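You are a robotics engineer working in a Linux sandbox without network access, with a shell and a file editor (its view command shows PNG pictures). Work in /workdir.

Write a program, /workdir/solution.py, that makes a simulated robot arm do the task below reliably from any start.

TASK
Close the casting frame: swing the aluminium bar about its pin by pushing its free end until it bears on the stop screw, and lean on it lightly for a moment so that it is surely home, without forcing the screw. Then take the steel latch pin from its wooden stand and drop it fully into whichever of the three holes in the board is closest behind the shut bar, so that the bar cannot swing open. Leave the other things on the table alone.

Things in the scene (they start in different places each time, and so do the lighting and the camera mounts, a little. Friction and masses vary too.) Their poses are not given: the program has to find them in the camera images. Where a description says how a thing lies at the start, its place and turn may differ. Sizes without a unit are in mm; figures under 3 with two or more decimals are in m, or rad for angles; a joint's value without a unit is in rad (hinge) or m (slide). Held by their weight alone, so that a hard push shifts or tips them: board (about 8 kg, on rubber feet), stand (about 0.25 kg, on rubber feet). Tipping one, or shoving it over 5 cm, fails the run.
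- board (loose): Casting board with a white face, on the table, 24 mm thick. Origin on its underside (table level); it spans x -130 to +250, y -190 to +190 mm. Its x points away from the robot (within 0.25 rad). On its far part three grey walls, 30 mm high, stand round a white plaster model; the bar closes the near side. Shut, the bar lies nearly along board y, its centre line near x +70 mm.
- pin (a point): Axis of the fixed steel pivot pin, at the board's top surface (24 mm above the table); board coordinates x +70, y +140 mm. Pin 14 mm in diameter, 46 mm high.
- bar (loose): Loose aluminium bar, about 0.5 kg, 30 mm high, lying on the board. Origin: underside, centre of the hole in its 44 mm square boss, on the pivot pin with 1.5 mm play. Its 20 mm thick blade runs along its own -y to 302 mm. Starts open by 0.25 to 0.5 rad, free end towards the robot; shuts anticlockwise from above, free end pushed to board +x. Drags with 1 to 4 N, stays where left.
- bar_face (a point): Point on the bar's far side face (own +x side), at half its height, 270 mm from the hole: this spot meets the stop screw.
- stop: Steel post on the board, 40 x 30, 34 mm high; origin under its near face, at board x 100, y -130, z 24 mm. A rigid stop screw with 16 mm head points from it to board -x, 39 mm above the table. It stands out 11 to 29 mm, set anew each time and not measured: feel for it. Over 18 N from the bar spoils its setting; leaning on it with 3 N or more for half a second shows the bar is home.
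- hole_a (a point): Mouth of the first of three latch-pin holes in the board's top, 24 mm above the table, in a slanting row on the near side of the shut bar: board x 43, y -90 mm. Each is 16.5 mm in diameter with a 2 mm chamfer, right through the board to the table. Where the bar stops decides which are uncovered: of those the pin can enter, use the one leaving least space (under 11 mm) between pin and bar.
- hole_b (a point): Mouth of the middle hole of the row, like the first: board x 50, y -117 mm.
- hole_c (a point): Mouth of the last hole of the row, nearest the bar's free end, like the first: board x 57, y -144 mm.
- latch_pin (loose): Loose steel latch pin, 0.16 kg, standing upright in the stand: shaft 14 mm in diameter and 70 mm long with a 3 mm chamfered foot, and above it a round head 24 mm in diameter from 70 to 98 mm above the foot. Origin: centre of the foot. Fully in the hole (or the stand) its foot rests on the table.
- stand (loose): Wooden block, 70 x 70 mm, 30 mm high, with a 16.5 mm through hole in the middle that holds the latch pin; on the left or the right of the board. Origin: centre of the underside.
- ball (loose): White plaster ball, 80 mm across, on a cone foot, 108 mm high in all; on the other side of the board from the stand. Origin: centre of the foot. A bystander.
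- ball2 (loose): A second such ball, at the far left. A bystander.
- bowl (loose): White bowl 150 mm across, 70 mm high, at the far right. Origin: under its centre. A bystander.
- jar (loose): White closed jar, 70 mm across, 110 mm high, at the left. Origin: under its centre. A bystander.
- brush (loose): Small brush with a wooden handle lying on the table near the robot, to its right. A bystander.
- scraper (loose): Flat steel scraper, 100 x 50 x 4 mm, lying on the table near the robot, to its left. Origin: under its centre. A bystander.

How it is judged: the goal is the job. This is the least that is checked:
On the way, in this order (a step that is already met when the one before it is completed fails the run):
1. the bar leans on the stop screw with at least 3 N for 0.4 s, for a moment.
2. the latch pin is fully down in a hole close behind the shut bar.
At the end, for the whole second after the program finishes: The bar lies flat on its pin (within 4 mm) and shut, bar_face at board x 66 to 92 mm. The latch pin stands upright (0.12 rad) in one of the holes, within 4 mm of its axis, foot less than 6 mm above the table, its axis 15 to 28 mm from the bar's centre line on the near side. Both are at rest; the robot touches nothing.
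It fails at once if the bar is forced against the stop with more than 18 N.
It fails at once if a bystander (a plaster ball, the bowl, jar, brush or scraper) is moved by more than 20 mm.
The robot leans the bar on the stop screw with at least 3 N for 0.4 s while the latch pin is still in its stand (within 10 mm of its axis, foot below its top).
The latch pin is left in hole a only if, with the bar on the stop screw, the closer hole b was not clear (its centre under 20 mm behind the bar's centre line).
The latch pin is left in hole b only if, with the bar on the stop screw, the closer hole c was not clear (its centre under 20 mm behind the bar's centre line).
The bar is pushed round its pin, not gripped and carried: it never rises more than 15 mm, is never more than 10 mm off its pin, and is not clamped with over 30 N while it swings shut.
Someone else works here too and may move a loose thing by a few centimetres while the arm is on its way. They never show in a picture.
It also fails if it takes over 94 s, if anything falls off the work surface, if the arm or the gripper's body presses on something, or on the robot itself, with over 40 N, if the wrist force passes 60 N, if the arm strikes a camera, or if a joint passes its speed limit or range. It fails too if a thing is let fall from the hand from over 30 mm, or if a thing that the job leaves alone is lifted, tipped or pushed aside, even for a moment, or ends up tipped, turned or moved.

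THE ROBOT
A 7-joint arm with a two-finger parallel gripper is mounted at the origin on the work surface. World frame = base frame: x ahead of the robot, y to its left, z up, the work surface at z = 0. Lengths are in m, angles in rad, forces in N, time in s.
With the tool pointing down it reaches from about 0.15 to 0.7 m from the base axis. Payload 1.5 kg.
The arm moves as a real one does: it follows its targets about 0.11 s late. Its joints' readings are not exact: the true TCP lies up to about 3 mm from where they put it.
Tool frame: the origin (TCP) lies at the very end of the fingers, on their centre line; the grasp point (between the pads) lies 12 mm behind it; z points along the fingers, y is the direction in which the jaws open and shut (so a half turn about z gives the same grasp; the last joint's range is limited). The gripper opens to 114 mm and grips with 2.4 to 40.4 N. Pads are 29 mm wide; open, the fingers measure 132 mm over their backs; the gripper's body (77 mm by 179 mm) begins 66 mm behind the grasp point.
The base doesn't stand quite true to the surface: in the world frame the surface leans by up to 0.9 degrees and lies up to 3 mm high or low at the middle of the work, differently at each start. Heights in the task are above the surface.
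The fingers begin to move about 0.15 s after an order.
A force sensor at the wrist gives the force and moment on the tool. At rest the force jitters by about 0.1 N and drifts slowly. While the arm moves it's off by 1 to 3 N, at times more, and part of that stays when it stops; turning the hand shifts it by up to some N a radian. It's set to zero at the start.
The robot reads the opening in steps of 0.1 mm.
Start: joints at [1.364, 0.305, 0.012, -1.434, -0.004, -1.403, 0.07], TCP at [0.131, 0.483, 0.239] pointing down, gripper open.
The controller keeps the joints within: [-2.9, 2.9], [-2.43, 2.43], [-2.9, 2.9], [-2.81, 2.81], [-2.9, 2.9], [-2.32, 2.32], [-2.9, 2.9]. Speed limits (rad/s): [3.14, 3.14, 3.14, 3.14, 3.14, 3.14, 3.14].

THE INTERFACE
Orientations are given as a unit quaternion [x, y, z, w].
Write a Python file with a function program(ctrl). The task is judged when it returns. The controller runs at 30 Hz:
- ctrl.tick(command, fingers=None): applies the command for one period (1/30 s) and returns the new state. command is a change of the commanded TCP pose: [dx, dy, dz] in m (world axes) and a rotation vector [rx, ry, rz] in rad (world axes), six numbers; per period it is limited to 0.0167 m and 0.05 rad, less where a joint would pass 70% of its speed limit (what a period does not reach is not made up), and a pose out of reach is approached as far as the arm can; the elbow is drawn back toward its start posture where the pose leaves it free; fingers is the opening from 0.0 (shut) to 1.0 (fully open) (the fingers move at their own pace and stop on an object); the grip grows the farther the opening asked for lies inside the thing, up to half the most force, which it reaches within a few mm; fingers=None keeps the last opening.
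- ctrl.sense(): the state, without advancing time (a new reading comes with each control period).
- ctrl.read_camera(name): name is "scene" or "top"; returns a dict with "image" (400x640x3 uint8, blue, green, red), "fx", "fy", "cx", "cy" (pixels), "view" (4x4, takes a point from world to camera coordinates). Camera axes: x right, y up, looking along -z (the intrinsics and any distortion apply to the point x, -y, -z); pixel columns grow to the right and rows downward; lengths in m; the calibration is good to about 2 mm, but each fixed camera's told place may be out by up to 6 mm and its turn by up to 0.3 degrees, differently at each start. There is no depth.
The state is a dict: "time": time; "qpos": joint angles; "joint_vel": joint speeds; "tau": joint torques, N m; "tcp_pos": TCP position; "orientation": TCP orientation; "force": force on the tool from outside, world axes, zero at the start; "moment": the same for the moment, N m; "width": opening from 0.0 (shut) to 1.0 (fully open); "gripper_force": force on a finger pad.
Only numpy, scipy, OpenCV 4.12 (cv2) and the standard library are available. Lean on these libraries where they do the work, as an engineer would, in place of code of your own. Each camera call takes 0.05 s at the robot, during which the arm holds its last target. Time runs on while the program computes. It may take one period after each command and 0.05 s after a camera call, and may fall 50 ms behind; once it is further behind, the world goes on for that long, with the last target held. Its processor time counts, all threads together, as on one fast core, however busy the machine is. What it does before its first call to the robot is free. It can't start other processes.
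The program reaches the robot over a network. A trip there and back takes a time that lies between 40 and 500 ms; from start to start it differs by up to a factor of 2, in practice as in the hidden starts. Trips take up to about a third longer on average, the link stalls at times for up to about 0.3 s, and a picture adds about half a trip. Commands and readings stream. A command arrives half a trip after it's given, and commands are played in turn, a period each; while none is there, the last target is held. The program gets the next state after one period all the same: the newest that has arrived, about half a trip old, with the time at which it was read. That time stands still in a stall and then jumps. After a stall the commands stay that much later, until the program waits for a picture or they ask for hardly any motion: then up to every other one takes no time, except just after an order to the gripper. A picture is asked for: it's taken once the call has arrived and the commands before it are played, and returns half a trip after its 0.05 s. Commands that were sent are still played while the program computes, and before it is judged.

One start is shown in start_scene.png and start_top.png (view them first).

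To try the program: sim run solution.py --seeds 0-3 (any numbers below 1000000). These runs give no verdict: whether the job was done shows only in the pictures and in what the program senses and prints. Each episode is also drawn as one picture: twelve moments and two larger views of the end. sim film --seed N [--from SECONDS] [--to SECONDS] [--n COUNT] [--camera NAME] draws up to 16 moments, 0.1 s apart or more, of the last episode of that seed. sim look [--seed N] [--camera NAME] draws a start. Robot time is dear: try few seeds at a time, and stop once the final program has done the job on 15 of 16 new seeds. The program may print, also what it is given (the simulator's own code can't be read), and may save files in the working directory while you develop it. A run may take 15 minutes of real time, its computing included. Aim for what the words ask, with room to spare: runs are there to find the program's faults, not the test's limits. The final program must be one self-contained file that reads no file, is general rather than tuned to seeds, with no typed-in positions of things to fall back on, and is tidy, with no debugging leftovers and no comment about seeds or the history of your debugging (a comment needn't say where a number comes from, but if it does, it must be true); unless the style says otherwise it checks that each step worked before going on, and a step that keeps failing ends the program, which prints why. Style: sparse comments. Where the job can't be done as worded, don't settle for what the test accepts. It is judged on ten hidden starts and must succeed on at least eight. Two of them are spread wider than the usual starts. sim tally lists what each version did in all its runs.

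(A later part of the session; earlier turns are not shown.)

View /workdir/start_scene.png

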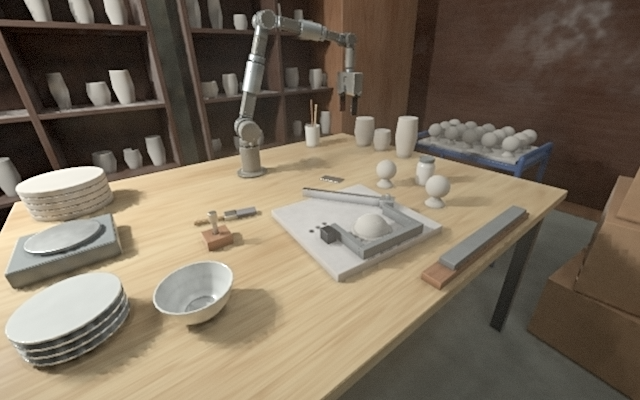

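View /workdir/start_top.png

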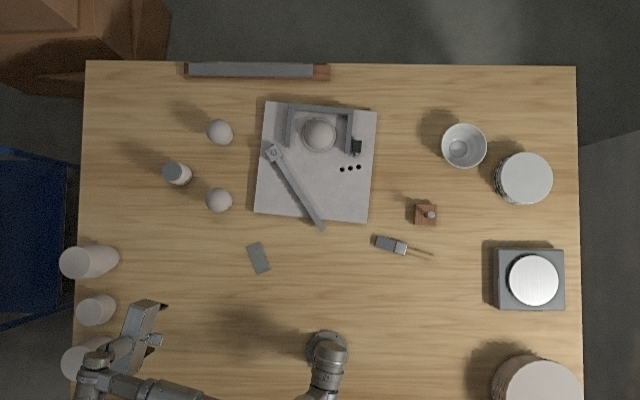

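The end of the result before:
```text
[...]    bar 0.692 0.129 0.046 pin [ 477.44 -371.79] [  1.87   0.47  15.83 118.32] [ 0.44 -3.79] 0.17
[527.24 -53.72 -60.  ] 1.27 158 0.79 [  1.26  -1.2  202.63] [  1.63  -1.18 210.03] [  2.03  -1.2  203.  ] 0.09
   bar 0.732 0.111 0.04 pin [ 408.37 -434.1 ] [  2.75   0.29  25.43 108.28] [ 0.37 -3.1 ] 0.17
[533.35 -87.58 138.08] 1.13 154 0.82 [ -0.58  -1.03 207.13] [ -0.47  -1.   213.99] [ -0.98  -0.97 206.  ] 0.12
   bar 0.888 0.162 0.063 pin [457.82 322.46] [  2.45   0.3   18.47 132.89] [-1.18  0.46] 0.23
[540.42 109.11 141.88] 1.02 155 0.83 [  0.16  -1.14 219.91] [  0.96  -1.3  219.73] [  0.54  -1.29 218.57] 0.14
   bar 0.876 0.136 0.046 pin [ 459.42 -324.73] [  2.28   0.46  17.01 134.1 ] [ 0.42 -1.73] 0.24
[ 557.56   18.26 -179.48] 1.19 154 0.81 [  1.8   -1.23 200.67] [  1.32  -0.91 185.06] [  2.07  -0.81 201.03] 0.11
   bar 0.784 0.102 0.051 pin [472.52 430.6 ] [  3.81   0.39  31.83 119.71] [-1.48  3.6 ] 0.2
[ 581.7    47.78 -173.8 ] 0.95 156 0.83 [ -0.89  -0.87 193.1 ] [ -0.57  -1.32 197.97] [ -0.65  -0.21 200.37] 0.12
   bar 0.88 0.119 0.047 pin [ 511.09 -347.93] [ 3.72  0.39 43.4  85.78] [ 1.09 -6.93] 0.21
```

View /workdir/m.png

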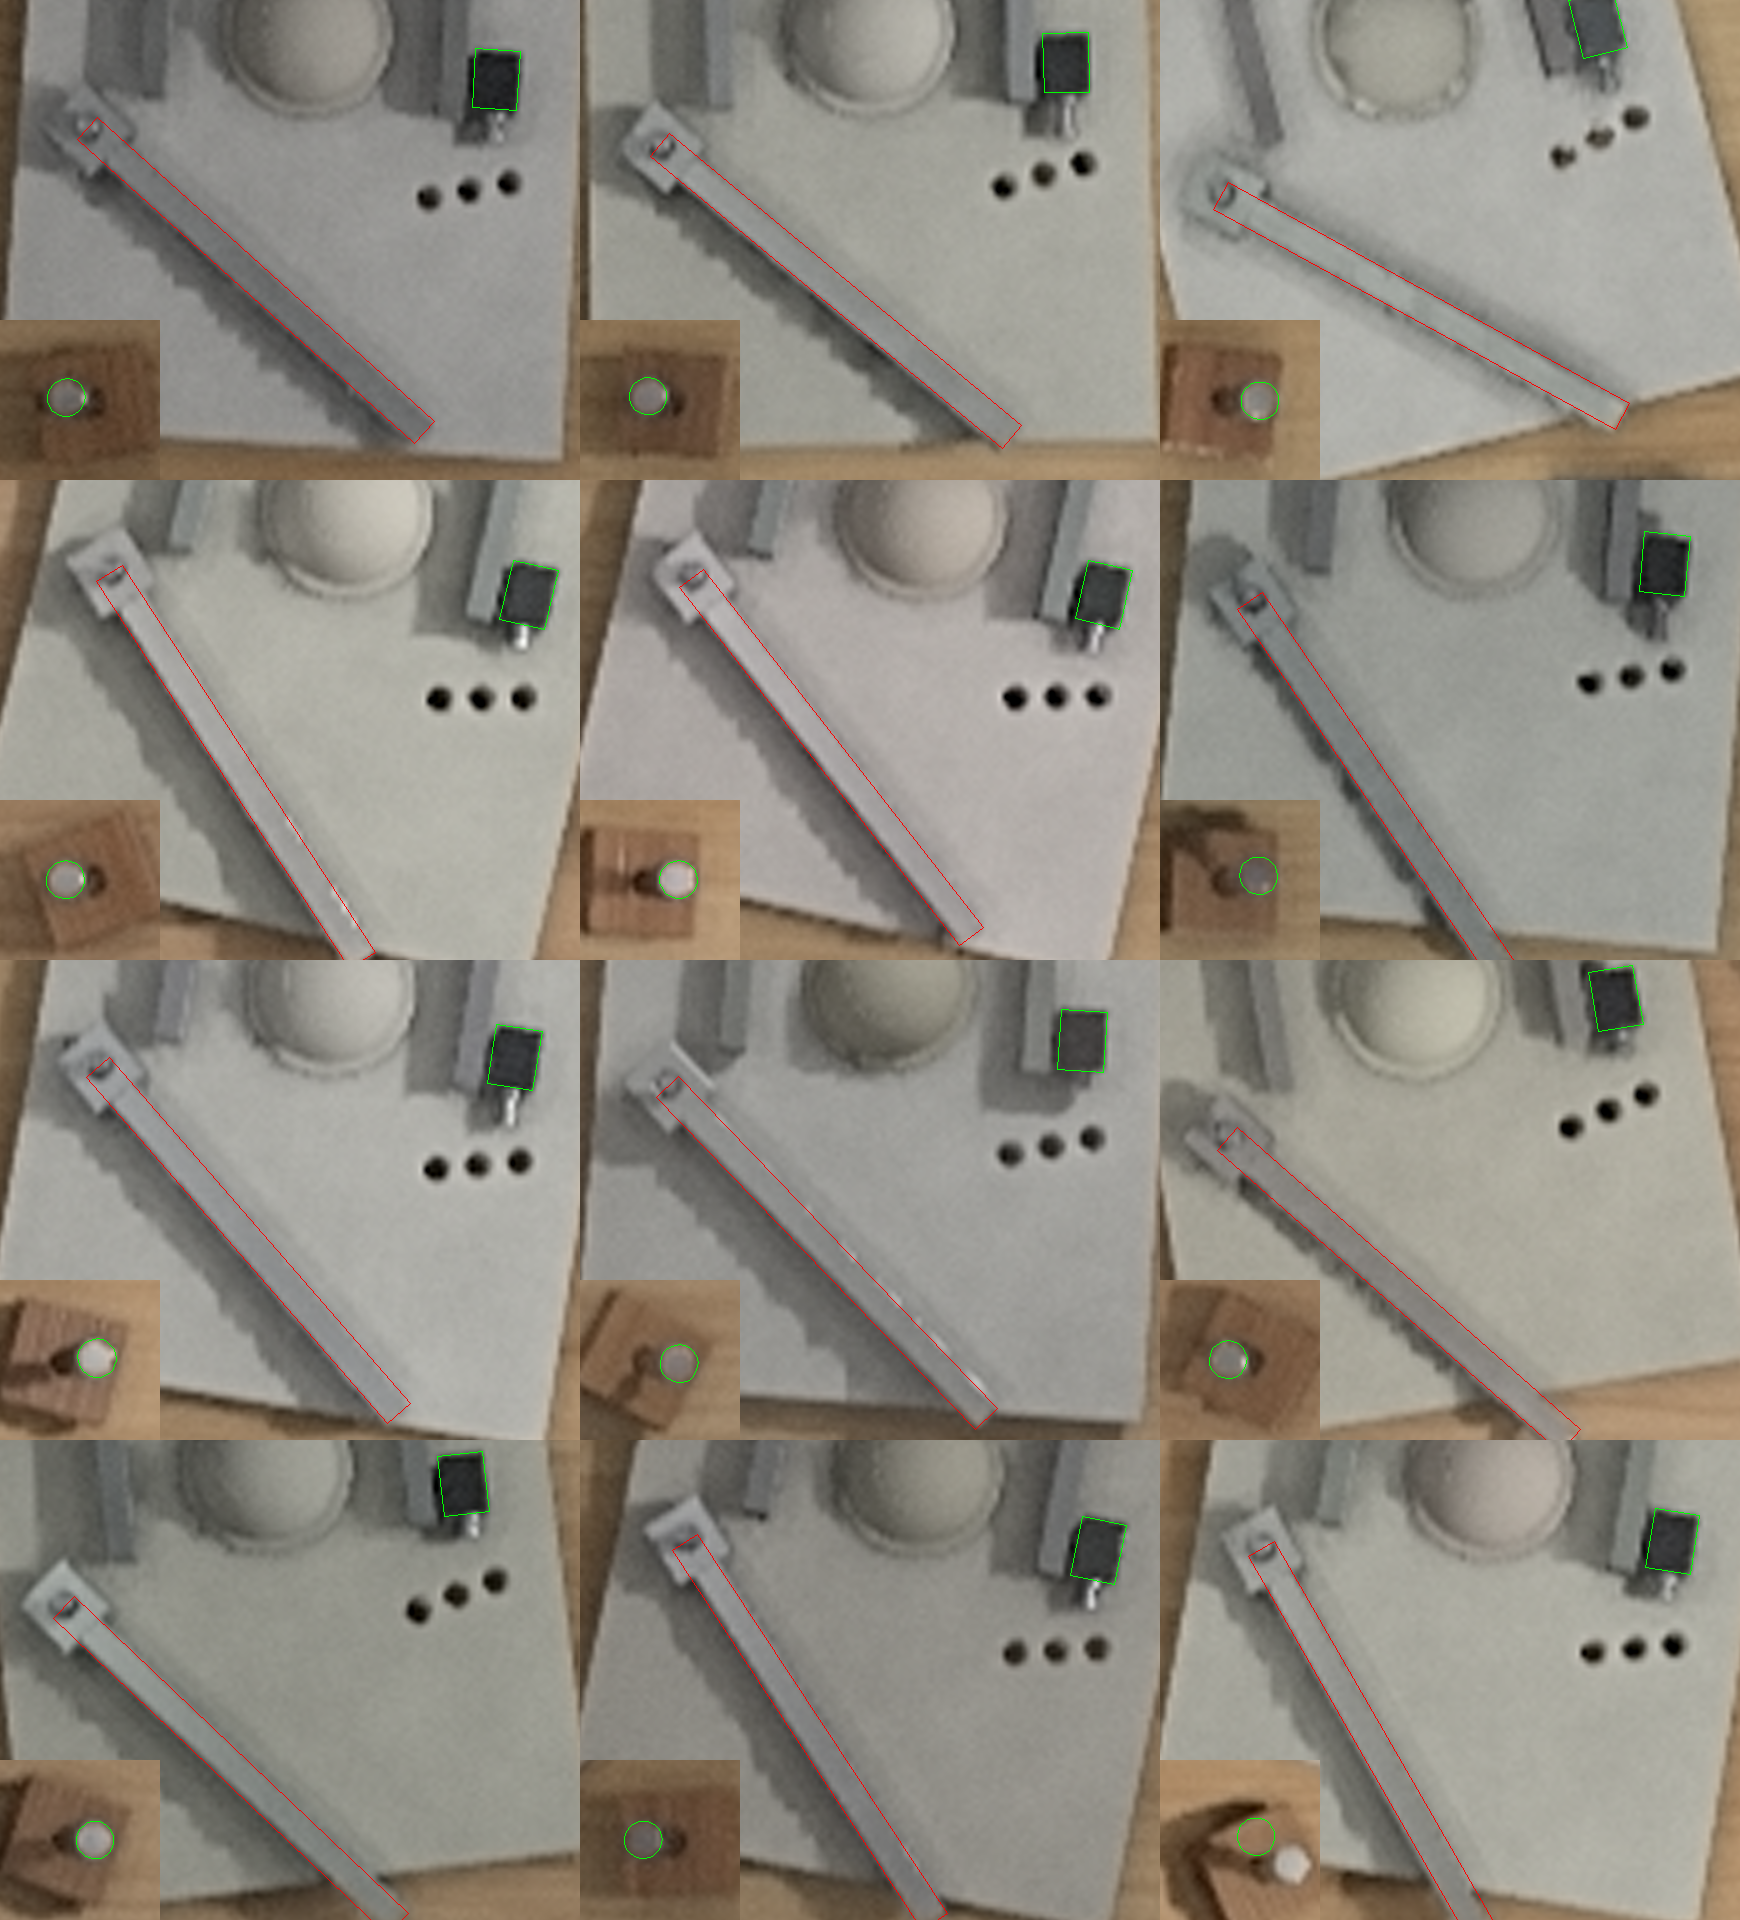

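```bash
cd /workdir; cat vis.py > e1.py; cat >> e1.py <<'E'

import pickle,time
def program(ctrl):
    L=[];shots=[]
    s=ctrl.tick([0]*6,0.0)
    cmd=s['tcp_pos'].copy(); R=Rotation.from_quat(s['orientation']); tag=['']
    def tick(d,r=np.zeros(3)):
        nonlocal s,cmd
        cmd=cmd+d; s=ctrl.tick(np.r_[d,r]); L.append((tag[0],cmd.copy(),s))
    def wait(t):
        for _ in range(int(t*30)): tick(np.zeros(3))
    def move(p,yaw=None,v=.2):
        nonlocal R
        rv=np.zeros(3)
        if yaw is not None:
            G=Rotation.from_euler('xz',[np.pi,yaw]); rv=(G*R.inv()).as_rotvec(); R=G
        d=np.array(p)-cmd; n=int(max(np.linalg.norm(d)/v,np.linalg.norm(rv)/.8,.3)*30*1.57)
        for w in np.diff((1-np.cos(np.linspace(0,np.pi,n+1)))/2): tick(d*w,rv*w)
    def snap(): shots.append((tag[0],s,ctrl.read_camera('top'),ctrl.read_camera('scene')))
    def touch(dr,v,mx,th=5):
        wait(.5); f0=s['force'].copy(); dr=np.array(dr)
        for _ in range(int(mx/v*30)):
            tick(dr*v/30)
            if -(s['force']-f0)@dr>th: break
        wait(.7); print(tag[0],cmd*1000,s['tcp_pos']*1000,s['force']-f0)
        for _ in range(30): tick(-dr*.003/30)
    p=Picture([ctrl.read_camera('top')]); b=find_board(p)[0]; a=find_bar(p,b)[0]; print(b,a)
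    B=lambda x,y,z:np.r_[place(b,[x,y]),z]
    ex=np.r_[turn(b[2])[:,0],0];ey=np.r_[turn(b[2])[:,1],0]
    tag[0]='go';move(B(.0,-.14,.15),b[2]); wait(.5);snap()
    move(B(.0,-.14,.04));tag[0]='z';touch([0,0,-1],.005,.03); z=s['tcp_pos'][2]
    move(B(.0,-.14,z+.06));tag[0]='go2';move(B(.115,-.18,z+.06));move(B(.115,-.18,z+.018));snap()
    tag[0]='y';touch(ey,.005,.04); snap()
    tag[0]='go3';move(cmd+[0,0,.05]);
    bf=bar_frame(b,a); st=np.r_[place(bf,[-.05,-.27]),z+.012]
    move(st+[0,0,.06],bf[2]);snap();move(st);wait(.5)
    tag[0]='push'
    n=int((a-.1)*.27/.04*30)
    for an in np.linspace(a,.1,n):
        bf=bar_frame(b,an); g=np.r_[place(bf,[-.0245-.025*max(0,1-(a-an)/.1),-.27]),z+.012]
        tick(g-cmd,np.array([0,0,(a-.1)/n]))
    tag[0]='stop';touch(ex,.004,.05,7);snap()
    move(cmd-ex*.01);move(cmd+[0,0,.12]);move(B(-.15,-.14,.18));wait(.3);snap()
    pickle.dump((L,shots,b,a),open('/workdir/d/e1_%d.pk'%(b[0]*1000),'wb'))
E
sim run e1.py --seeds 2; ls d
```

```text
seed 2: ran (46.44 s, 0.07 s of it while the program computed)
  peaks (forces smoothed over 0.04 s; joint_speed as a share of its limit): {'wrist_N': 14.52, 'joint_speed': 0.29}
  printed:
    [ 0.60764179  0.04750784 -0.04761389] 0.6720000000000007
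    z [600.97836201 -92.33348979  17.        ] [603.50926466 -91.66319462  23.97858022] [-1.74200018  0.55968459 10.80280703]
    y [ 715.28481128 -109.6269404    41.96525298] [ 717.36722627 -116.24471884   46.37045695] [ 0.81869099 -6.27755291 -1.29782988]
    stop [643.85441033 -80.56608343  35.96525298] [640.96502241 -79.7751294   40.3004052 ] [-9.09127489  0.33624189  6.50731868]
seed 2 drawn, picture: /workdir/pics/film_13_2.png
1 run
e1_607.pk
g0_72318.pk
g10_87776.pk
g11_88418.pk
g1_72370.pk
g2_72694.pk
g3_72714.pk
g4_78037.pk
g5_78698.pk
g6_79971.pk
g7_80003.pk
g8_86100.pk
g9_86134.pk
```

```bash
cd /workdir; cat > pl.py <<'E'
import numpy as np,cv2
def plot(series,fn,W=1700,H=210):
    out=[]
    for name,t,Y in series:
        im=np.full((H,W,3),255,np.uint8); Y=np.asarray(Y,float).reshape(len(t),-1); t=np.asarray(t)
        lo,hi=Y.min(),Y.max()+1e-9
        X=lambda x:(60+(x-t[0])/(t[-1]-t[0])*(W-70)); Z=lambda y:(H-15-(y-lo)/(hi-lo)*(H-30))
        st=10**np.floor(np.log10((hi-lo)/2.5)); st*=1 if (hi-lo)/st<10 else 2 if (hi-lo)/st<18 else 5
        for y in np.arange(np.ceil(lo/st)*st,hi,st):
            cv2.line(im,(60,int(Z(y))),(W,int(Z(y))),(220,)*3);cv2.putText(im,'%g'%round(y,4),(2,int(Z(y))+4),0,.4,(0,0,0))
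        for x in np.arange(np.ceil(t[0]),t[-1],1 if t[-1]-t[0]<50 else 2):
            cv2.line(im,(int(X(x)),0),(int(X(x)),H),(230,)*3);cv2.putText(im,'%d'%x,(int(X(x)),H-2),0,.35,(0,0,0))
        for k in range(Y.shape[1]):
            cv2.polylines(im,[np.c_[X(t),Z(Y[:,k])].astype(np.int32)],0,[(0,0,220),(0,150,0),(220,0,0),(0,0,0)][k%4],1,cv2.LINE_AA)
        cv2.putText(im,name,(70,14),0,.5,(0,0,0));out.append(im)
    cv2.imwrite(fn,np.vstack(out))
E
cat > t2.py <<'E'
import pickle;from pl import *
L,sh,b,a=pickle.load(open('d/e1_607.pk','rb'))
t=np.array([l[2]['time'] for l in L]);C=np.array([l[1] for l in L]);G=lambda k:np.array([l[2][k] for l in L])
plot([('F',t,G('force')),('cmd-pos',t,np.clip(C-G('tcp_pos'),-.012,.012)*1000),('pos',t,G('tcp_pos')),('M',t,G('moment')),('q4',t,G('qpos')[:,[1,3,5]]),('dt',t[1:],np.diff(t)),('w',t,np.clip(G('width'),-1,.05))],'m.png')
cv2.imwrite('z.png',np.vstack([np.hstack([cv2.resize(s[2]['image'][60:330,170:470],None,fx=1.5,fy=1.5),cv2.resize(s[3]['image'][130:265,260:460],None,fx=3,fy=3,interpolation=2)]) for s in sh[1:]]))
E
python3 t2.py
```

View /workdir/m.png

View /workdir/z.png

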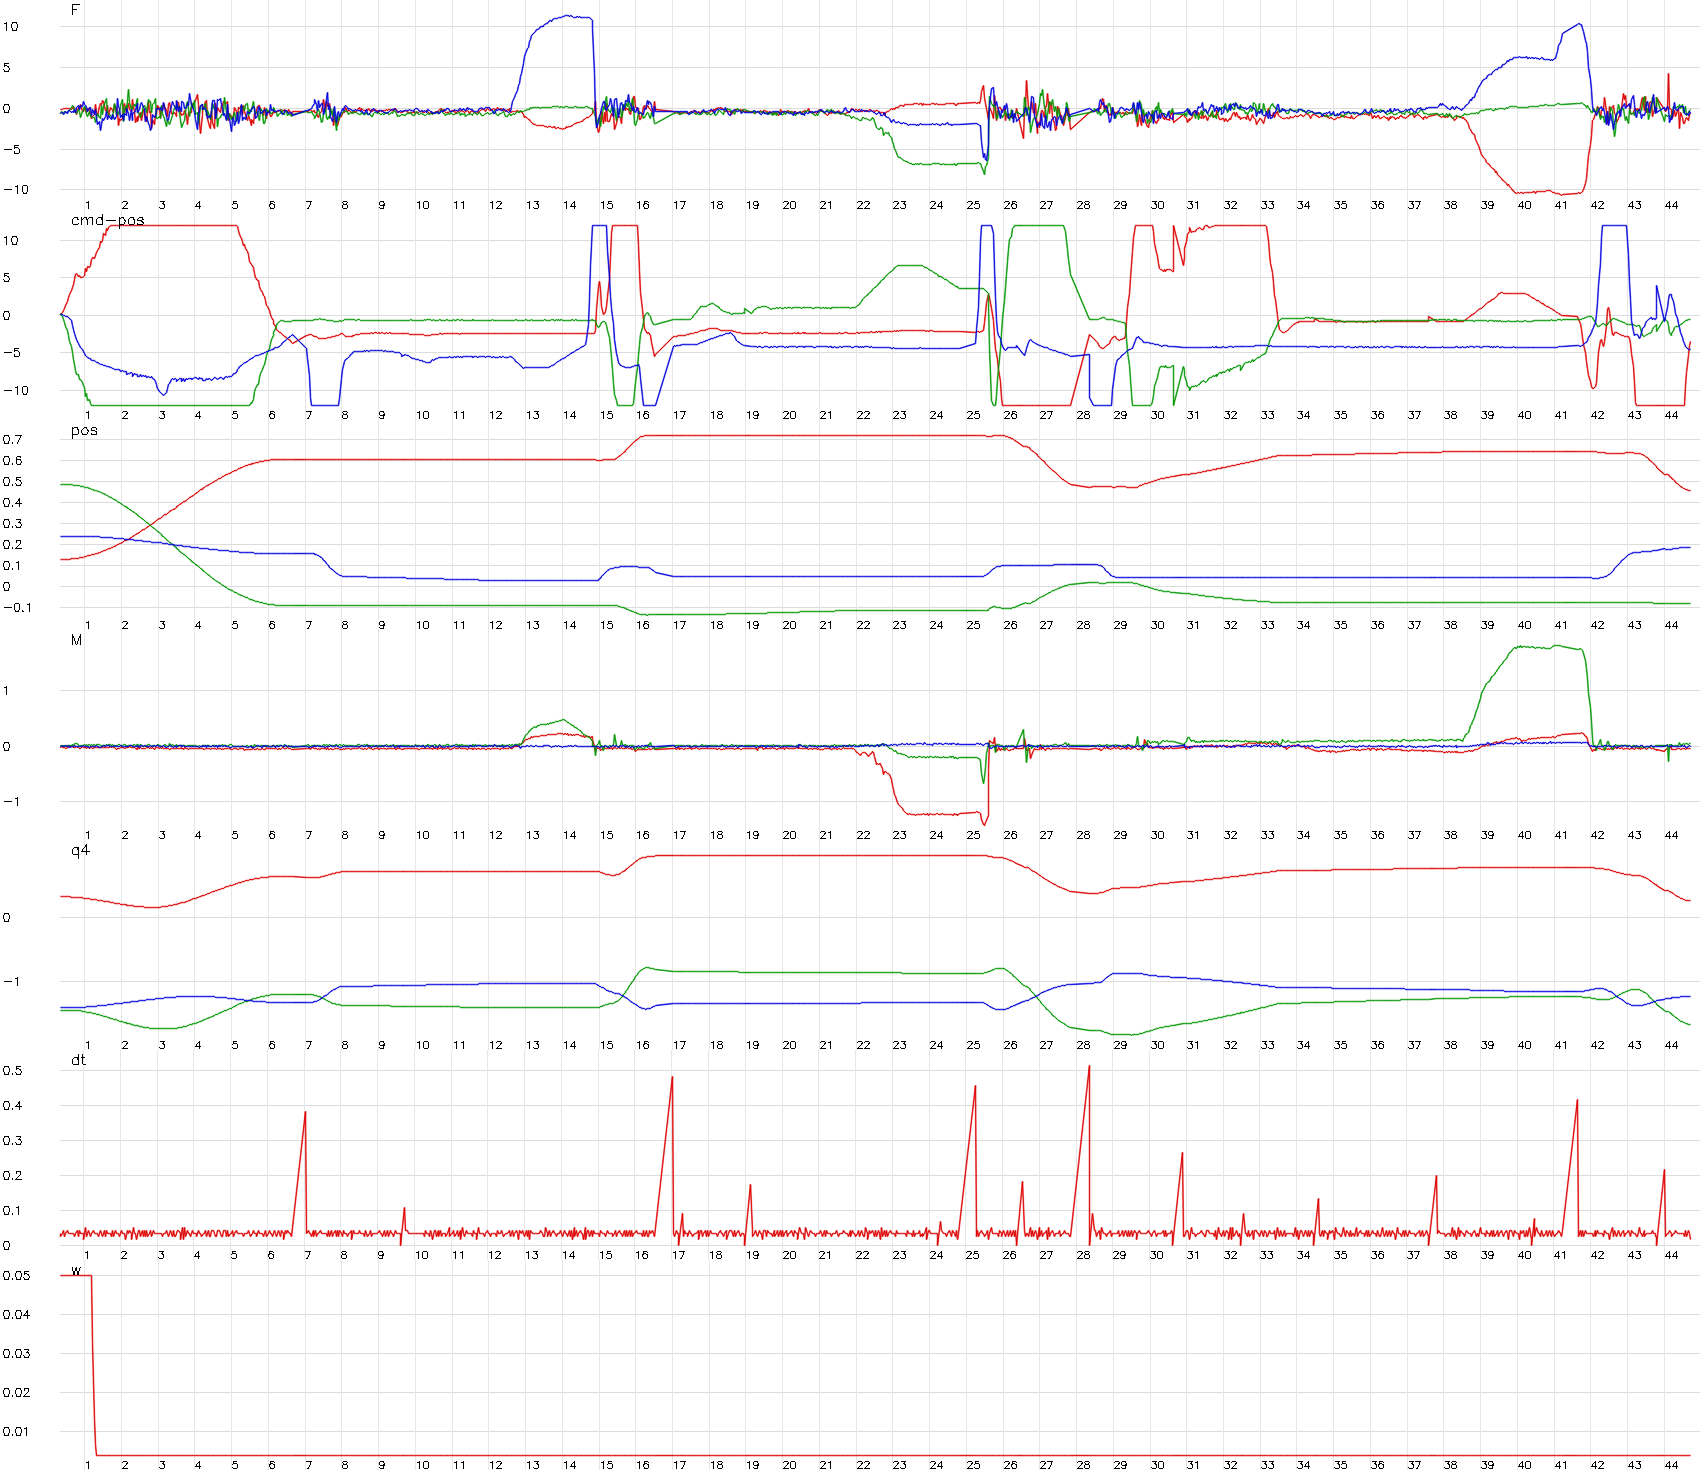

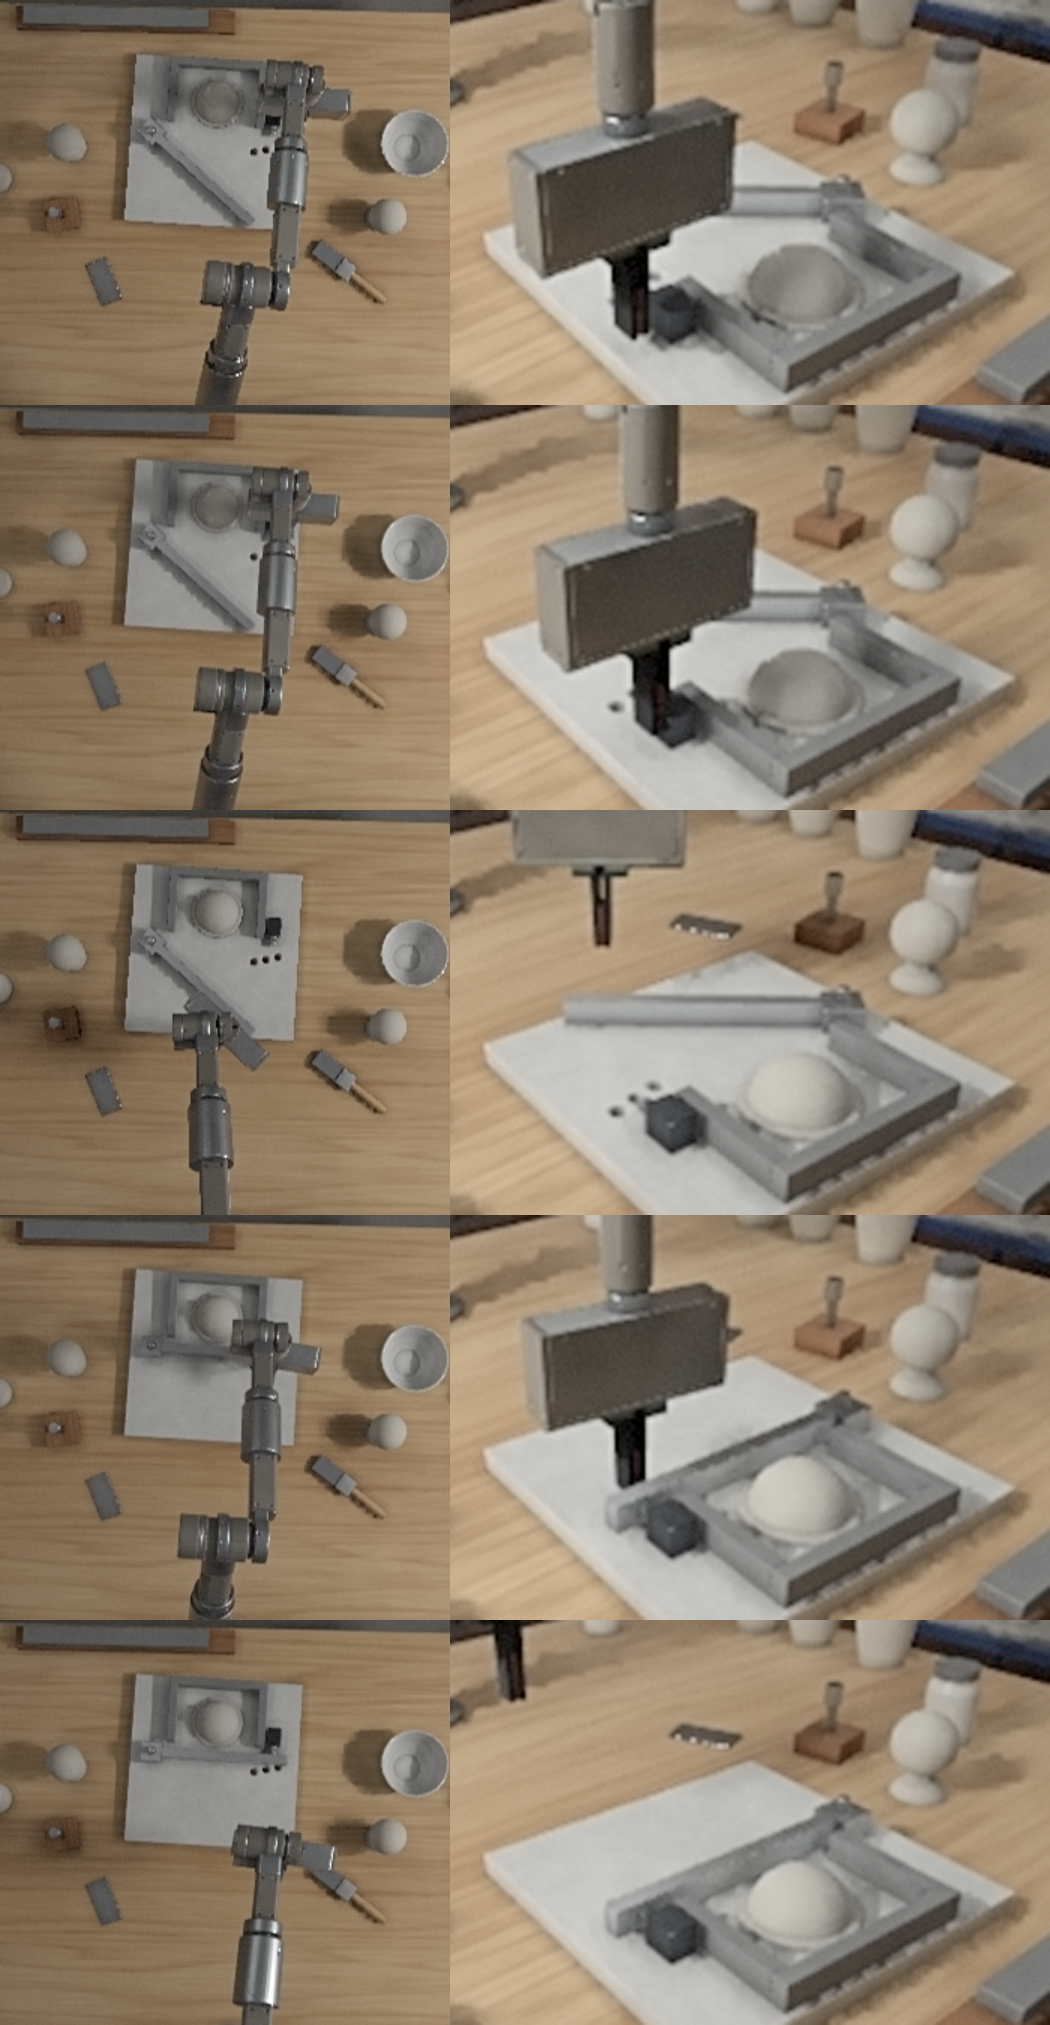

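```bash
cd /workdir; cat > t2.py <<'E'
import pickle;from pl import *
from scipy.spatial.transform import Rotation as Ro
np.set_printoptions(precision=2,suppress=True,linewidth=170)
L,sh,b,a=pickle.load(open('d/e1_607.pk','rb'))
t=np.array([l[2]['time'] for l in L]);C=np.array([l[1] for l in L]);G=lambda k:np.array([l[2][k] for l in L])
P=G('tcp_pos');F=G('force');M=G('moment');E=(Ro.from_quat(G('orientation'))*Ro.from_euler('xz',[np.pi,b[2]]).inv()).as_rotvec()
for lo,hi,st in((0,.6,2),(12.2,15,3),(21.5,25.3,3),(37.5,42.2,3)):
    print()
    for i in np.where((t>lo)&(t<hi))[0][::st]: print('%.2f'%t[i],C[i]*1000,P[i]*1000,F[i],M[i],E[i]*1000)
E
python3 t2.py
```

```text

0.33 [128.39 481.83 234.26] [128.38 481.67 234.14] [-0.09 -0.55 -0.59] [-0.03  0.01 -0.01] [  -1.64   11.26 1357.98]
0.38 [128.69 481.47 234.21] [128.37 481.7  234.19] [-0.15 -0.63 -0.47] [-0.03 -0.    0.01] [  -1.57   11.1  1358.05]
0.46 [129.3  480.74 234.1 ] [128.42 481.74 234.2 ] [ 0.01 -0.41 -0.61] [-0.03  0.02 -0.01] [  -1.44   10.99 1357.91]
0.52 [130.2  479.64 233.94] [128.37 481.75 234.17] [-0.02 -0.51 -0.59] [-0.02  0.    0.  ] [  -1.46   11.05 1358.02]
0.59 [131.4  478.18 233.72] [128.61 481.67 234.22] [ 0.02 -0.27 -0.27] [-0.01  0.01 -0.02] [  -2.08   10.46 1357.38]

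12.22 [600.98 -92.33  20.5 ] [603.49 -91.6   26.17] [ 0.13 -0.89 -0.29] [-0.04  0.01 -0.01] [-5.18 -8.43 -4.56]
12.33 [600.98 -92.33  20.  ] [603.48 -91.64  25.63] [-0.05 -0.62 -0.23] [-0.05  0.01 -0.  ] [-5.22 -8.4  -4.51]
12.43 [600.98 -92.33  19.5 ] [603.47 -91.62  25.11] [-0.29 -0.64 -0.16] [-0.03  0.01 -0.  ] [-5.18 -8.37 -4.57]
12.53 [600.98 -92.33  19.  ] [603.47 -91.63  24.6 ] [-0.21 -0.79 -0.54] [-0.04  0.   -0.01] [-5.2  -8.4  -4.56]
12.63 [600.98 -92.33  18.5 ] [603.45 -91.67  24.16] [-0.36 -0.79  0.78] [-0.03  0.03 -0.  ] [-5.24 -8.27 -4.62]
12.73 [600.98 -92.33  18.  ] [603.46 -91.69  24.14] [-0.36 -0.63  1.63] [0.   0.02 0.01] [-5.3  -8.2  -4.63]
12.82 [600.98 -92.33  17.5 ] [603.45 -91.64  24.12] [-0.37 -0.46  3.09] [ 0.02  0.04 -0.01] [-5.32 -8.09 -4.53]
12.94 [600.98 -92.33  17.  ] [603.48 -91.64  24.07] [-0.75 -0.38  5.45] [ 0.06  0.12 -0.  ] [-5.45 -8.07 -4.39]
13.04 [600.98 -92.33  17.  ] [603.45 -91.61  24.  ] [-1.28 -0.12  7.27] [0.12 0.22 0.02] [-5.45 -8.1  -4.32]
13.12 [600.98 -92.33  17.  ] [603.48 -91.64  24.02] [-1.56  0.05  8.35] [0.14 0.29 0.01] [-5.52 -8.26 -4.22]
13.23 [600.98 -92.33  17.  ] [603.46 -91.64  23.98] [-1.96  0.09  9.26] [ 0.18  0.35 -0.01] [-5.61 -8.13 -3.97]
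13.33 [600.98 -92.33  17.  ] [603.49 -91.63  24.  ] [-2.12  0.05  9.69] [ 0.17  0.37 -0.01] [-5.66 -8.12 -3.96]
13.44 [600.98 -92.33  17.  ] [603.49 -91.62  24.  ] [-2.12  0.06  9.98] [ 0.19  0.38 -0.01] [-5.67 -8.02 -3.91]
13.53 [600.98 -92.33  17.  ] [603.51 -91.67  23.99] [-2.18  0.09 10.26] [0.2  0.39 0.01] [-5.68 -8.03 -3.98]
13.63 [600.98 -92.33  17.  ] [603.51 -91.66  23.98] [-2.18  0.06 10.59] [0.2  0.4  0.01] [-5.67 -7.91 -3.9 ]
13.73 [600.98 -92.33  17.3 ] [603.5  -91.68  23.98] [-2.32  0.23 10.86] [0.22 0.42 0.  ] [-5.7  -7.85 -3.97]
13.84 [600.98 -92.33  17.6 ] [603.46 -91.67  23.97] [-2.42  0.18 10.97] [ 0.21  0.45 -0.01] [-5.73 -7.67 -3.85]
13.93 [600.98 -92.33  17.9 ] [603.48 -91.59  23.94] [-2.42  0.14 11.07] [ 0.23  0.47 -0.  ] [-5.63 -7.61 -3.72]
14.03 [600.98 -92.33  18.2 ] [603.46 -91.65  23.96] [-2.53  0.12 11.17] [ 0.22  0.48 -0.01] [-5.72 -7.5  -3.78]
14.14 [600.98 -92.33  18.5 ] [603.45 -91.66  23.93] [-2.32  0.26 11.41] [ 0.22  0.43 -0.01] [-5.7  -7.35 -3.8 ]
14.23 [600.98 -92.33  18.8 ] [603.48 -91.66  23.98] [-2.18  0.15 11.32] [0.21 0.39 0.01] [-5.68 -7.37 -3.79]
14.34 [600.98 -92.33  19.1 ] [603.48 -91.6   23.97] [-1.88  0.24 11.09] [0.19 0.34 0.01] [-5.64 -7.23 -3.78]
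14.43 [600.98 -92.33  19.4 ] [603.48 -91.65  23.99] [-1.74  0.07 11.08] [ 0.22  0.31 -0.01] [-5.66 -7.16 -3.83]
14.54 [600.98 -92.33  19.7 ] [603.45 -91.62  23.97] [-1.63  0.07 11.08] [ 0.18  0.24 -0.  ] [-5.67 -6.99 -3.84]
14.64 [600.98 -92.33  20.  ] [603.47 -91.61  23.97] [-1.27  0.19 11.09] [ 0.18  0.19 -0.01] [-5.65 -6.94 -3.97]
14.74 [600.98 -92.33  26.11] [603.44 -91.66  23.96] [-1.01  0.07 11.1 ] [0.18 0.15 0.  ] [-5.7  -6.78 -4.09]
14.83 [600.98 -92.33  42.1 ] [603.46 -91.58  23.98] [-0.38 -0.16  9.71] [ 0.12  0.   -0.  ] [-5.65 -6.73 -4.35]
14.94 [600.98 -92.33  61.87] [600.23 -91.02  25.52] [-1.92 -1.96 -2.36] [-0.03  0.01 -0.01] [-3.64  2.1  -5.09]

21.52 [ 714.9  -117.62   41.97] [ 717.33 -118.57   46.23] [-0.26 -0.59 -0.53] [-0.03  0.01 -0.01] [-5.26 -8.42 -4.59]
21.61 [ 714.93 -117.12   41.97] [ 717.35 -118.11   46.24] [-0.63 -0.64 -0.54] [-0.05  0.01 -0.  ] [-5.23 -8.43 -4.58]
21.72 [ 714.95 -116.62   41.97] [ 717.34 -117.56   46.22] [-0.71 -0.9   0.1 ] [-0.04  0.   -0.01] [-5.19 -8.33 -4.57]
21.81 [ 714.98 -116.12   41.97] [ 717.4  -117.11   46.2 ] [-0.4  -0.9  -0.53] [-0.04  0.02  0.  ] [-5.21 -8.39 -4.57]
21.92 [ 715.   -115.62   41.97] [ 717.42 -116.59   46.24] [-0.15 -1.01 -0.14] [-0.05  0.01  0.01] [-5.29 -8.41 -4.54]
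22.01 [ 715.02 -115.12   41.97] [ 717.41 -116.32   46.21] [-0.16 -1.21 -0.36] [-0.11  0.01 -0.01] [-5.64 -8.34 -4.43]
22.11 [ 715.05 -114.62   41.97] [ 717.42 -116.29   46.21] [-0.29 -1.56 -0.45] [-0.17  0.02  0.01] [-6.26 -8.4  -3.35]
22.21 [ 715.07 -114.12   41.97] [ 717.44 -116.3    46.24] [-0.23 -1.14 -0.26] [-0.11  0.02 -0.  ] [-5.87 -8.71 -4.97]
22.32 [ 715.09 -113.62   41.97] [ 717.43 -116.28   46.23] [-0.28 -1.33 -0.43] [-0.16  0.02  0.  ] [-6.27 -8.8  -5.62]
22.41 [ 715.12 -113.12   41.97] [ 717.38 -116.32   46.19] [-0.25 -1.43 -0.22] [-0.13  0.02  0.01] [-5.98 -8.86 -6.81]
22.51 [ 715.14 -112.62   41.97] [ 717.41 -116.3    46.27] [-0.34 -1.56 -0.57] [-0.19  0.01  0.  ] [-6.49 -9.07 -7.27]
22.62 [ 715.17 -112.12   41.97] [ 717.42 -116.31   46.27] [-0.34 -2.58 -0.55] [-0.32  0.02  0.  ] [-9.07 -8.79 -6.21]
22.72 [ 715.19 -111.62   41.97] [ 717.45 -116.33   46.34] [-0.47 -2.51 -0.87] [-0.41  0.03  0.04] [-12.37  -8.42  -4.65]
22.81 [ 715.21 -111.13   41.97] [ 717.44 -116.24   46.32] [-0.49 -3.01 -1.02] [-0.46  0.03  0.03] [-12.29  -8.76  -6.03]
22.91 [ 715.24 -110.63   41.97] [ 717.4  -116.28   46.35] [-0.23 -3.3  -1.31] [-0.51 -0.04  0.  ] [-12.67  -9.    -7.6 ]
23.02 [ 715.26 -110.13   41.97] [ 717.42 -116.24   46.33] [-0.06 -4.47 -1.33] [-0.79 -0.07  0.03] [-13.64  -9.    -7.33]
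23.12 [ 715.28 -109.63   41.97] [ 717.41 -116.18   46.4 ] [ 0.08 -5.8  -1.73] [-1.02 -0.13  0.01] [-13.82  -9.01  -7.68]
23.22 [ 715.28 -109.63   41.97] [ 717.39 -116.21   46.41] [ 0.39 -6.07 -1.82] [-1.1  -0.14  0.04] [-14.08  -9.07  -8.18]
23.32 [ 715.28 -109.63   41.97] [ 717.4  -116.18   46.38] [ 0.4  -6.45 -1.86] [-1.18 -0.15  0.04] [-14.42  -9.11  -8.47]
23.42 [ 715.28 -109.63   41.97] [ 717.38 -116.22   46.38] [ 0.49 -6.69 -2.07] [-1.24 -0.2   0.04] [-14.92  -9.08  -8.86]
23.52 [ 715.28 -109.63   41.97] [ 717.39 -116.2    46.42] [ 0.48 -6.82 -1.99] [-1.23 -0.19  0.02] [-14.95  -9.16  -9.01]
23.61 [ 715.28 -109.63   41.97] [ 717.39 -116.18   46.41] [ 0.56 -6.76 -2.02] [-1.24 -0.21  0.03] [-14.91  -9.16  -9.06]
23.71 [ 715.28 -109.63   41.97] [ 717.38 -116.19   46.38] [ 0.43 -6.83 -2.07] [-1.24 -0.2   0.05] [-14.87  -9.13  -9.04]
23.81 [ 715.28 -109.63   41.97] [ 717.37 -116.24   46.37] [ 0.37 -6.87 -1.94] [-1.23 -0.2   0.04] [-14.97  -9.09  -9.1 ]
23.92 [ 715.27 -109.93   41.97] [ 717.42 -116.24   46.45] [ 0.44 -6.89 -1.93] [-1.23 -0.2   0.03] [-15.02  -9.25  -9.11]
24.02 [ 715.26 -110.23   41.97] [ 717.38 -116.2    46.37] [ 0.52 -6.84 -1.99] [-1.22 -0.19  0.04] [-14.95  -9.11  -9.1 ]
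24.12 [ 715.24 -110.53   41.97] [ 717.38 -116.18   46.39] [ 0.55 -6.81 -1.98] [-1.23 -0.2   0.06] [-14.91  -9.1   -9.04]
24.22 [ 715.23 -110.83   41.97] [ 717.4  -116.18   46.42] [ 0.49 -6.74 -1.97] [-1.22 -0.19  0.03] [-14.92  -9.18  -9.07]
24.31 [ 715.21 -111.13   41.97] [ 717.38 -116.2    46.42] [ 0.49 -6.86 -2.07] [-1.24 -0.21  0.04] [-14.96  -9.14  -9.07]
24.42 [ 715.2  -111.42   41.97] [ 717.42 -116.17   46.41] [ 0.49 -6.87 -1.94] [-1.23 -0.2   0.05] [-14.94  -9.23  -9.05]
24.51 [ 715.18 -111.72   41.97] [ 717.39 -116.22   46.39] [ 0.56 -6.91 -2.01] [-1.23 -0.2   0.04] [-14.98  -9.14  -8.77]
24.61 [ 715.17 -112.02   41.97] [ 717.39 -116.23   46.4 ] [ 0.56 -6.85 -2.05] [-1.24 -0.19  0.04] [-14.94  -9.17  -8.31]
24.71 [ 715.16 -112.32   41.97] [ 717.41 -116.18   46.42] [ 0.39 -6.96 -1.95] [-1.24 -0.21  0.04] [-14.91  -9.22  -7.94]
24.80 [ 715.14 -112.62   41.97] [ 717.4  -116.17   46.38] [ 0.6  -6.75 -2.03] [-1.22 -0.21  0.04] [-14.87  -9.15  -7.52]

37.53 [635.86 -80.19  35.97] [636.79 -79.51  40.27] [-1.26 -0.59  0.06] [-0.08  0.1   0.  ] [  -5.76   -8.2  -104.6 ]
37.59 [636.26 -80.2   35.97] [637.   -79.51  40.24] [-0.97 -0.79  0.15] [-0.09  0.12 -0.01] [  -5.72   -8.13 -104.64]
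37.59 [636.66 -80.22  35.97] [637.   -79.51  40.24] [-0.97 -0.79  0.15] [-0.09  0.12 -0.01] [  -5.72   -8.13 -104.64]
37.83 [637.06 -80.24  35.97] [637.96 -79.54  40.28] [-0.7  -0.69  0.06] [-0.1   0.09 -0.  ] [  -5.73   -8.22 -104.6 ]
37.93 [637.46 -80.26  35.97] [638.36 -79.62  40.26] [-1.14 -0.82  0.32] [-0.1   0.12 -0.  ] [  -5.77   -8.12 -104.71]
38.03 [637.86 -80.28  35.97] [638.77 -79.63  40.26] [-1.13 -0.98  0.22] [-0.11  0.11 -0.01] [  -5.74   -8.17 -104.71]
38.12 [638.26 -80.3   35.97] [639.12 -79.64  40.24] [-0.9  -0.96 -0.07] [-0.1   0.11 -0.  ] [  -5.73   -8.11 -104.73]
38.23 [638.66 -80.32  35.97] [639.57 -79.65  40.26] [-1.16 -1.21  0.19] [-0.1   0.13 -0.  ] [  -5.74   -8.16 -104.66]
38.33 [639.06 -80.34  35.97] [639.96 -79.68  40.21] [-1.2  -0.84  0.23] [-0.11  0.11  0.  ] [  -5.74   -8.09 -104.69]
38.42 [639.46 -80.36  35.97] [640.34 -79.66  40.25] [-1.01 -1.15  0.01] [-0.12  0.12 -0.01] [  -5.71   -8.16 -104.63]
38.53 [639.86 -80.38  35.97] [640.77 -79.69  40.24] [-1.09 -0.84 -0.05] [-0.11  0.13 -0.01] [  -5.72   -8.15 -104.64]
38.63 [640.26 -80.39  35.97] [640.74 -79.71  40.23] [-1.7  -0.75  0.52] [-0.09  0.23 -0.  ] [  -5.73   -7.   -104.68]
38.73 [640.66 -80.41  35.97] [640.8  -79.73  40.23] [-2.66 -0.65  1.03] [-0.09  0.37  0.01] [  -5.75   -6.09 -104.63]
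38.83 [641.06 -80.43  35.97] [640.85 -79.63  40.24] [-3.21 -0.62  1.36] [-0.07  0.52  0.02] [  -5.59   -5.15 -104.49]
38.92 [641.46 -80.45  35.97] [640.85 -79.7   40.22] [-4.34 -0.64  2.28] [-0.06  0.69  0.02] [  -5.61   -4.25 -104.53]
39.03 [641.86 -80.47  35.97] [640.93 -79.71  40.24] [-5.63 -0.33  3.17] [-0.01  0.94  0.03] [  -5.56   -3.32 -104.43]
39.12 [642.26 -80.49  35.97] [640.9  -79.77  40.22] [-6.31 -0.1   3.59] [0.04 1.09 0.03] [  -5.57   -2.3  -104.47]
39.23 [642.66 -80.51  35.97] [640.9  -79.73  40.19] [-6.86 -0.15  4.14] [0.03 1.17 0.04] [  -5.55   -1.15 -104.39]
39.33 [643.06 -80.53  35.97] [640.93 -79.74  40.26] [-7.38 -0.23  4.32] [0.05 1.26 0.03] [  -5.49   -0.3  -104.46]
39.42 [643.45 -80.55  35.97] [640.93 -79.73  40.23] [-7.78 -0.14  4.73] [0.08 1.35 0.04] [  -5.43    0.79 -104.44]
39.52 [643.85 -80.57  35.97] [640.94 -79.77  40.26] [-8.4  -0.07  5.04] [0.07 1.44 0.05] [  -5.44    1.79 -104.48]
39.62 [643.85 -80.57  35.97] [640.94 -79.75  40.28] [-8.84 -0.07  5.32] [0.09 1.54 0.05] [  -5.36    2.83 -104.43]
39.73 [643.85 -80.57  35.97] [640.94 -79.75  40.24] [-9.4  -0.01  5.85] [0.12 1.63 0.05] [  -5.32    4.01 -104.52]
39.83 [643.85 -80.57  35.97] [640.97 -79.7   40.26] [-9.77  0.22  6.01] [0.14 1.71 0.05] [  -5.21    4.98 -104.49]
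39.93 [643.85 -80.57  35.97] [640.98 -79.7   40.29] [-10.27   0.26   6.24] [0.14 1.78 0.04] [  -5.24    5.73 -104.39]
40.03 [643.85 -80.57  35.97] [640.99 -79.7   40.27] [-10.36   0.08   6.2 ] [0.12 1.8  0.06] [  -5.31    5.91 -104.35]
40.12 [643.85 -80.57  35.97] [640.96 -79.74  40.28] [-10.34   0.1    6.23] [0.09 1.79 0.06] [  -5.4     6.   -104.37]
40.22 [643.85 -80.57  35.97] [640.97 -79.78  40.3 ] [-10.37   0.09   6.27] [0.1  1.81 0.06] [  -5.46    5.97 -104.34]
40.33 [643.55 -80.55  35.97] [640.95 -79.73  40.26] [-10.29   0.16   6.21] [0.13 1.79 0.07] [  -5.42    6.03 -104.21]
40.38 [643.26 -80.54  35.97] [640.97 -79.7   40.28] [-10.27   0.22   6.21] [0.13 1.8  0.05] [  -5.43    5.99 -104.12]
40.53 [642.96 -80.52  35.97] [640.98 -79.74  40.28] [-10.24   0.2    6.06] [0.15 1.79 0.06] [  -5.57    5.95 -104.06]
40.62 [642.66 -80.51  35.97] [640.93 -79.76  40.26] [-10.17   0.35   6.09] [0.15 1.78 0.06] [  -5.67    6.04 -104.05]
40.73 [642.36 -80.49  35.97] [640.95 -79.75  40.29] [-10.21   0.34   5.96] [0.16 1.78 0.06] [  -5.65    5.93 -103.94]
40.83 [642.06 -80.48  35.97] [640.96 -79.74  40.29] [-10.08   0.31   5.91] [0.16 1.77 0.05] [  -5.71    5.89 -103.84]
40.92 [641.76 -80.47  35.97] [640.95 -79.81  40.27] [-10.16   0.38   5.98] [0.16 1.79 0.05] [  -5.7     5.87 -103.97]
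41.02 [641.46 -80.45  35.97] [640.95 -79.77  40.27] [-10.41   0.5    6.11] [0.16 1.83 0.06] [  -5.57    5.79 -103.97]
41.13 [641.16 -80.44  35.97] [640.92 -79.79  40.18] [-10.46   0.59   7.72] [0.19 1.81 0.06] [  -5.62    5.51 -103.86]
41.23 [640.86 -80.42  35.97] [640.93 -79.77  40.13] [-10.54   0.44   9.2 ] [0.21 1.8  0.07] [  -5.71    5.22 -103.77]
41.72 [639.77 -80.37  35.97] [640.95 -79.78  40.13] [-10.41   0.59  10.31] [0.24 1.76 0.06] [  -5.83    4.18 -103.72]
41.81 [636.97 -80.24  35.97] [640.92 -79.77  39.86] [-9.91  0.45  9.45] [0.23 1.68 0.07] [  -5.86    3.8  -103.7 ]
41.92 [633.7  -80.08  35.97] [640.88 -79.85  39.31] [-7.08  0.32  6.94] [0.12 1.22 0.07] [  -5.87   -0.55 -104.21]
42.02 [631.36 -79.97  35.97] [640.84 -79.73  38.24] [-3.3  -0.54  2.31] [-0.06  0.44  0.02] [  -5.7    -7.79 -104.76]
42.12 [630.87 -79.95  36.34] [640.36 -78.93  37.33] [-0.6  -0.4  -0.44] [-0.07  0.01 -0.01] [  -4.28  -15.27 -104.57]
```

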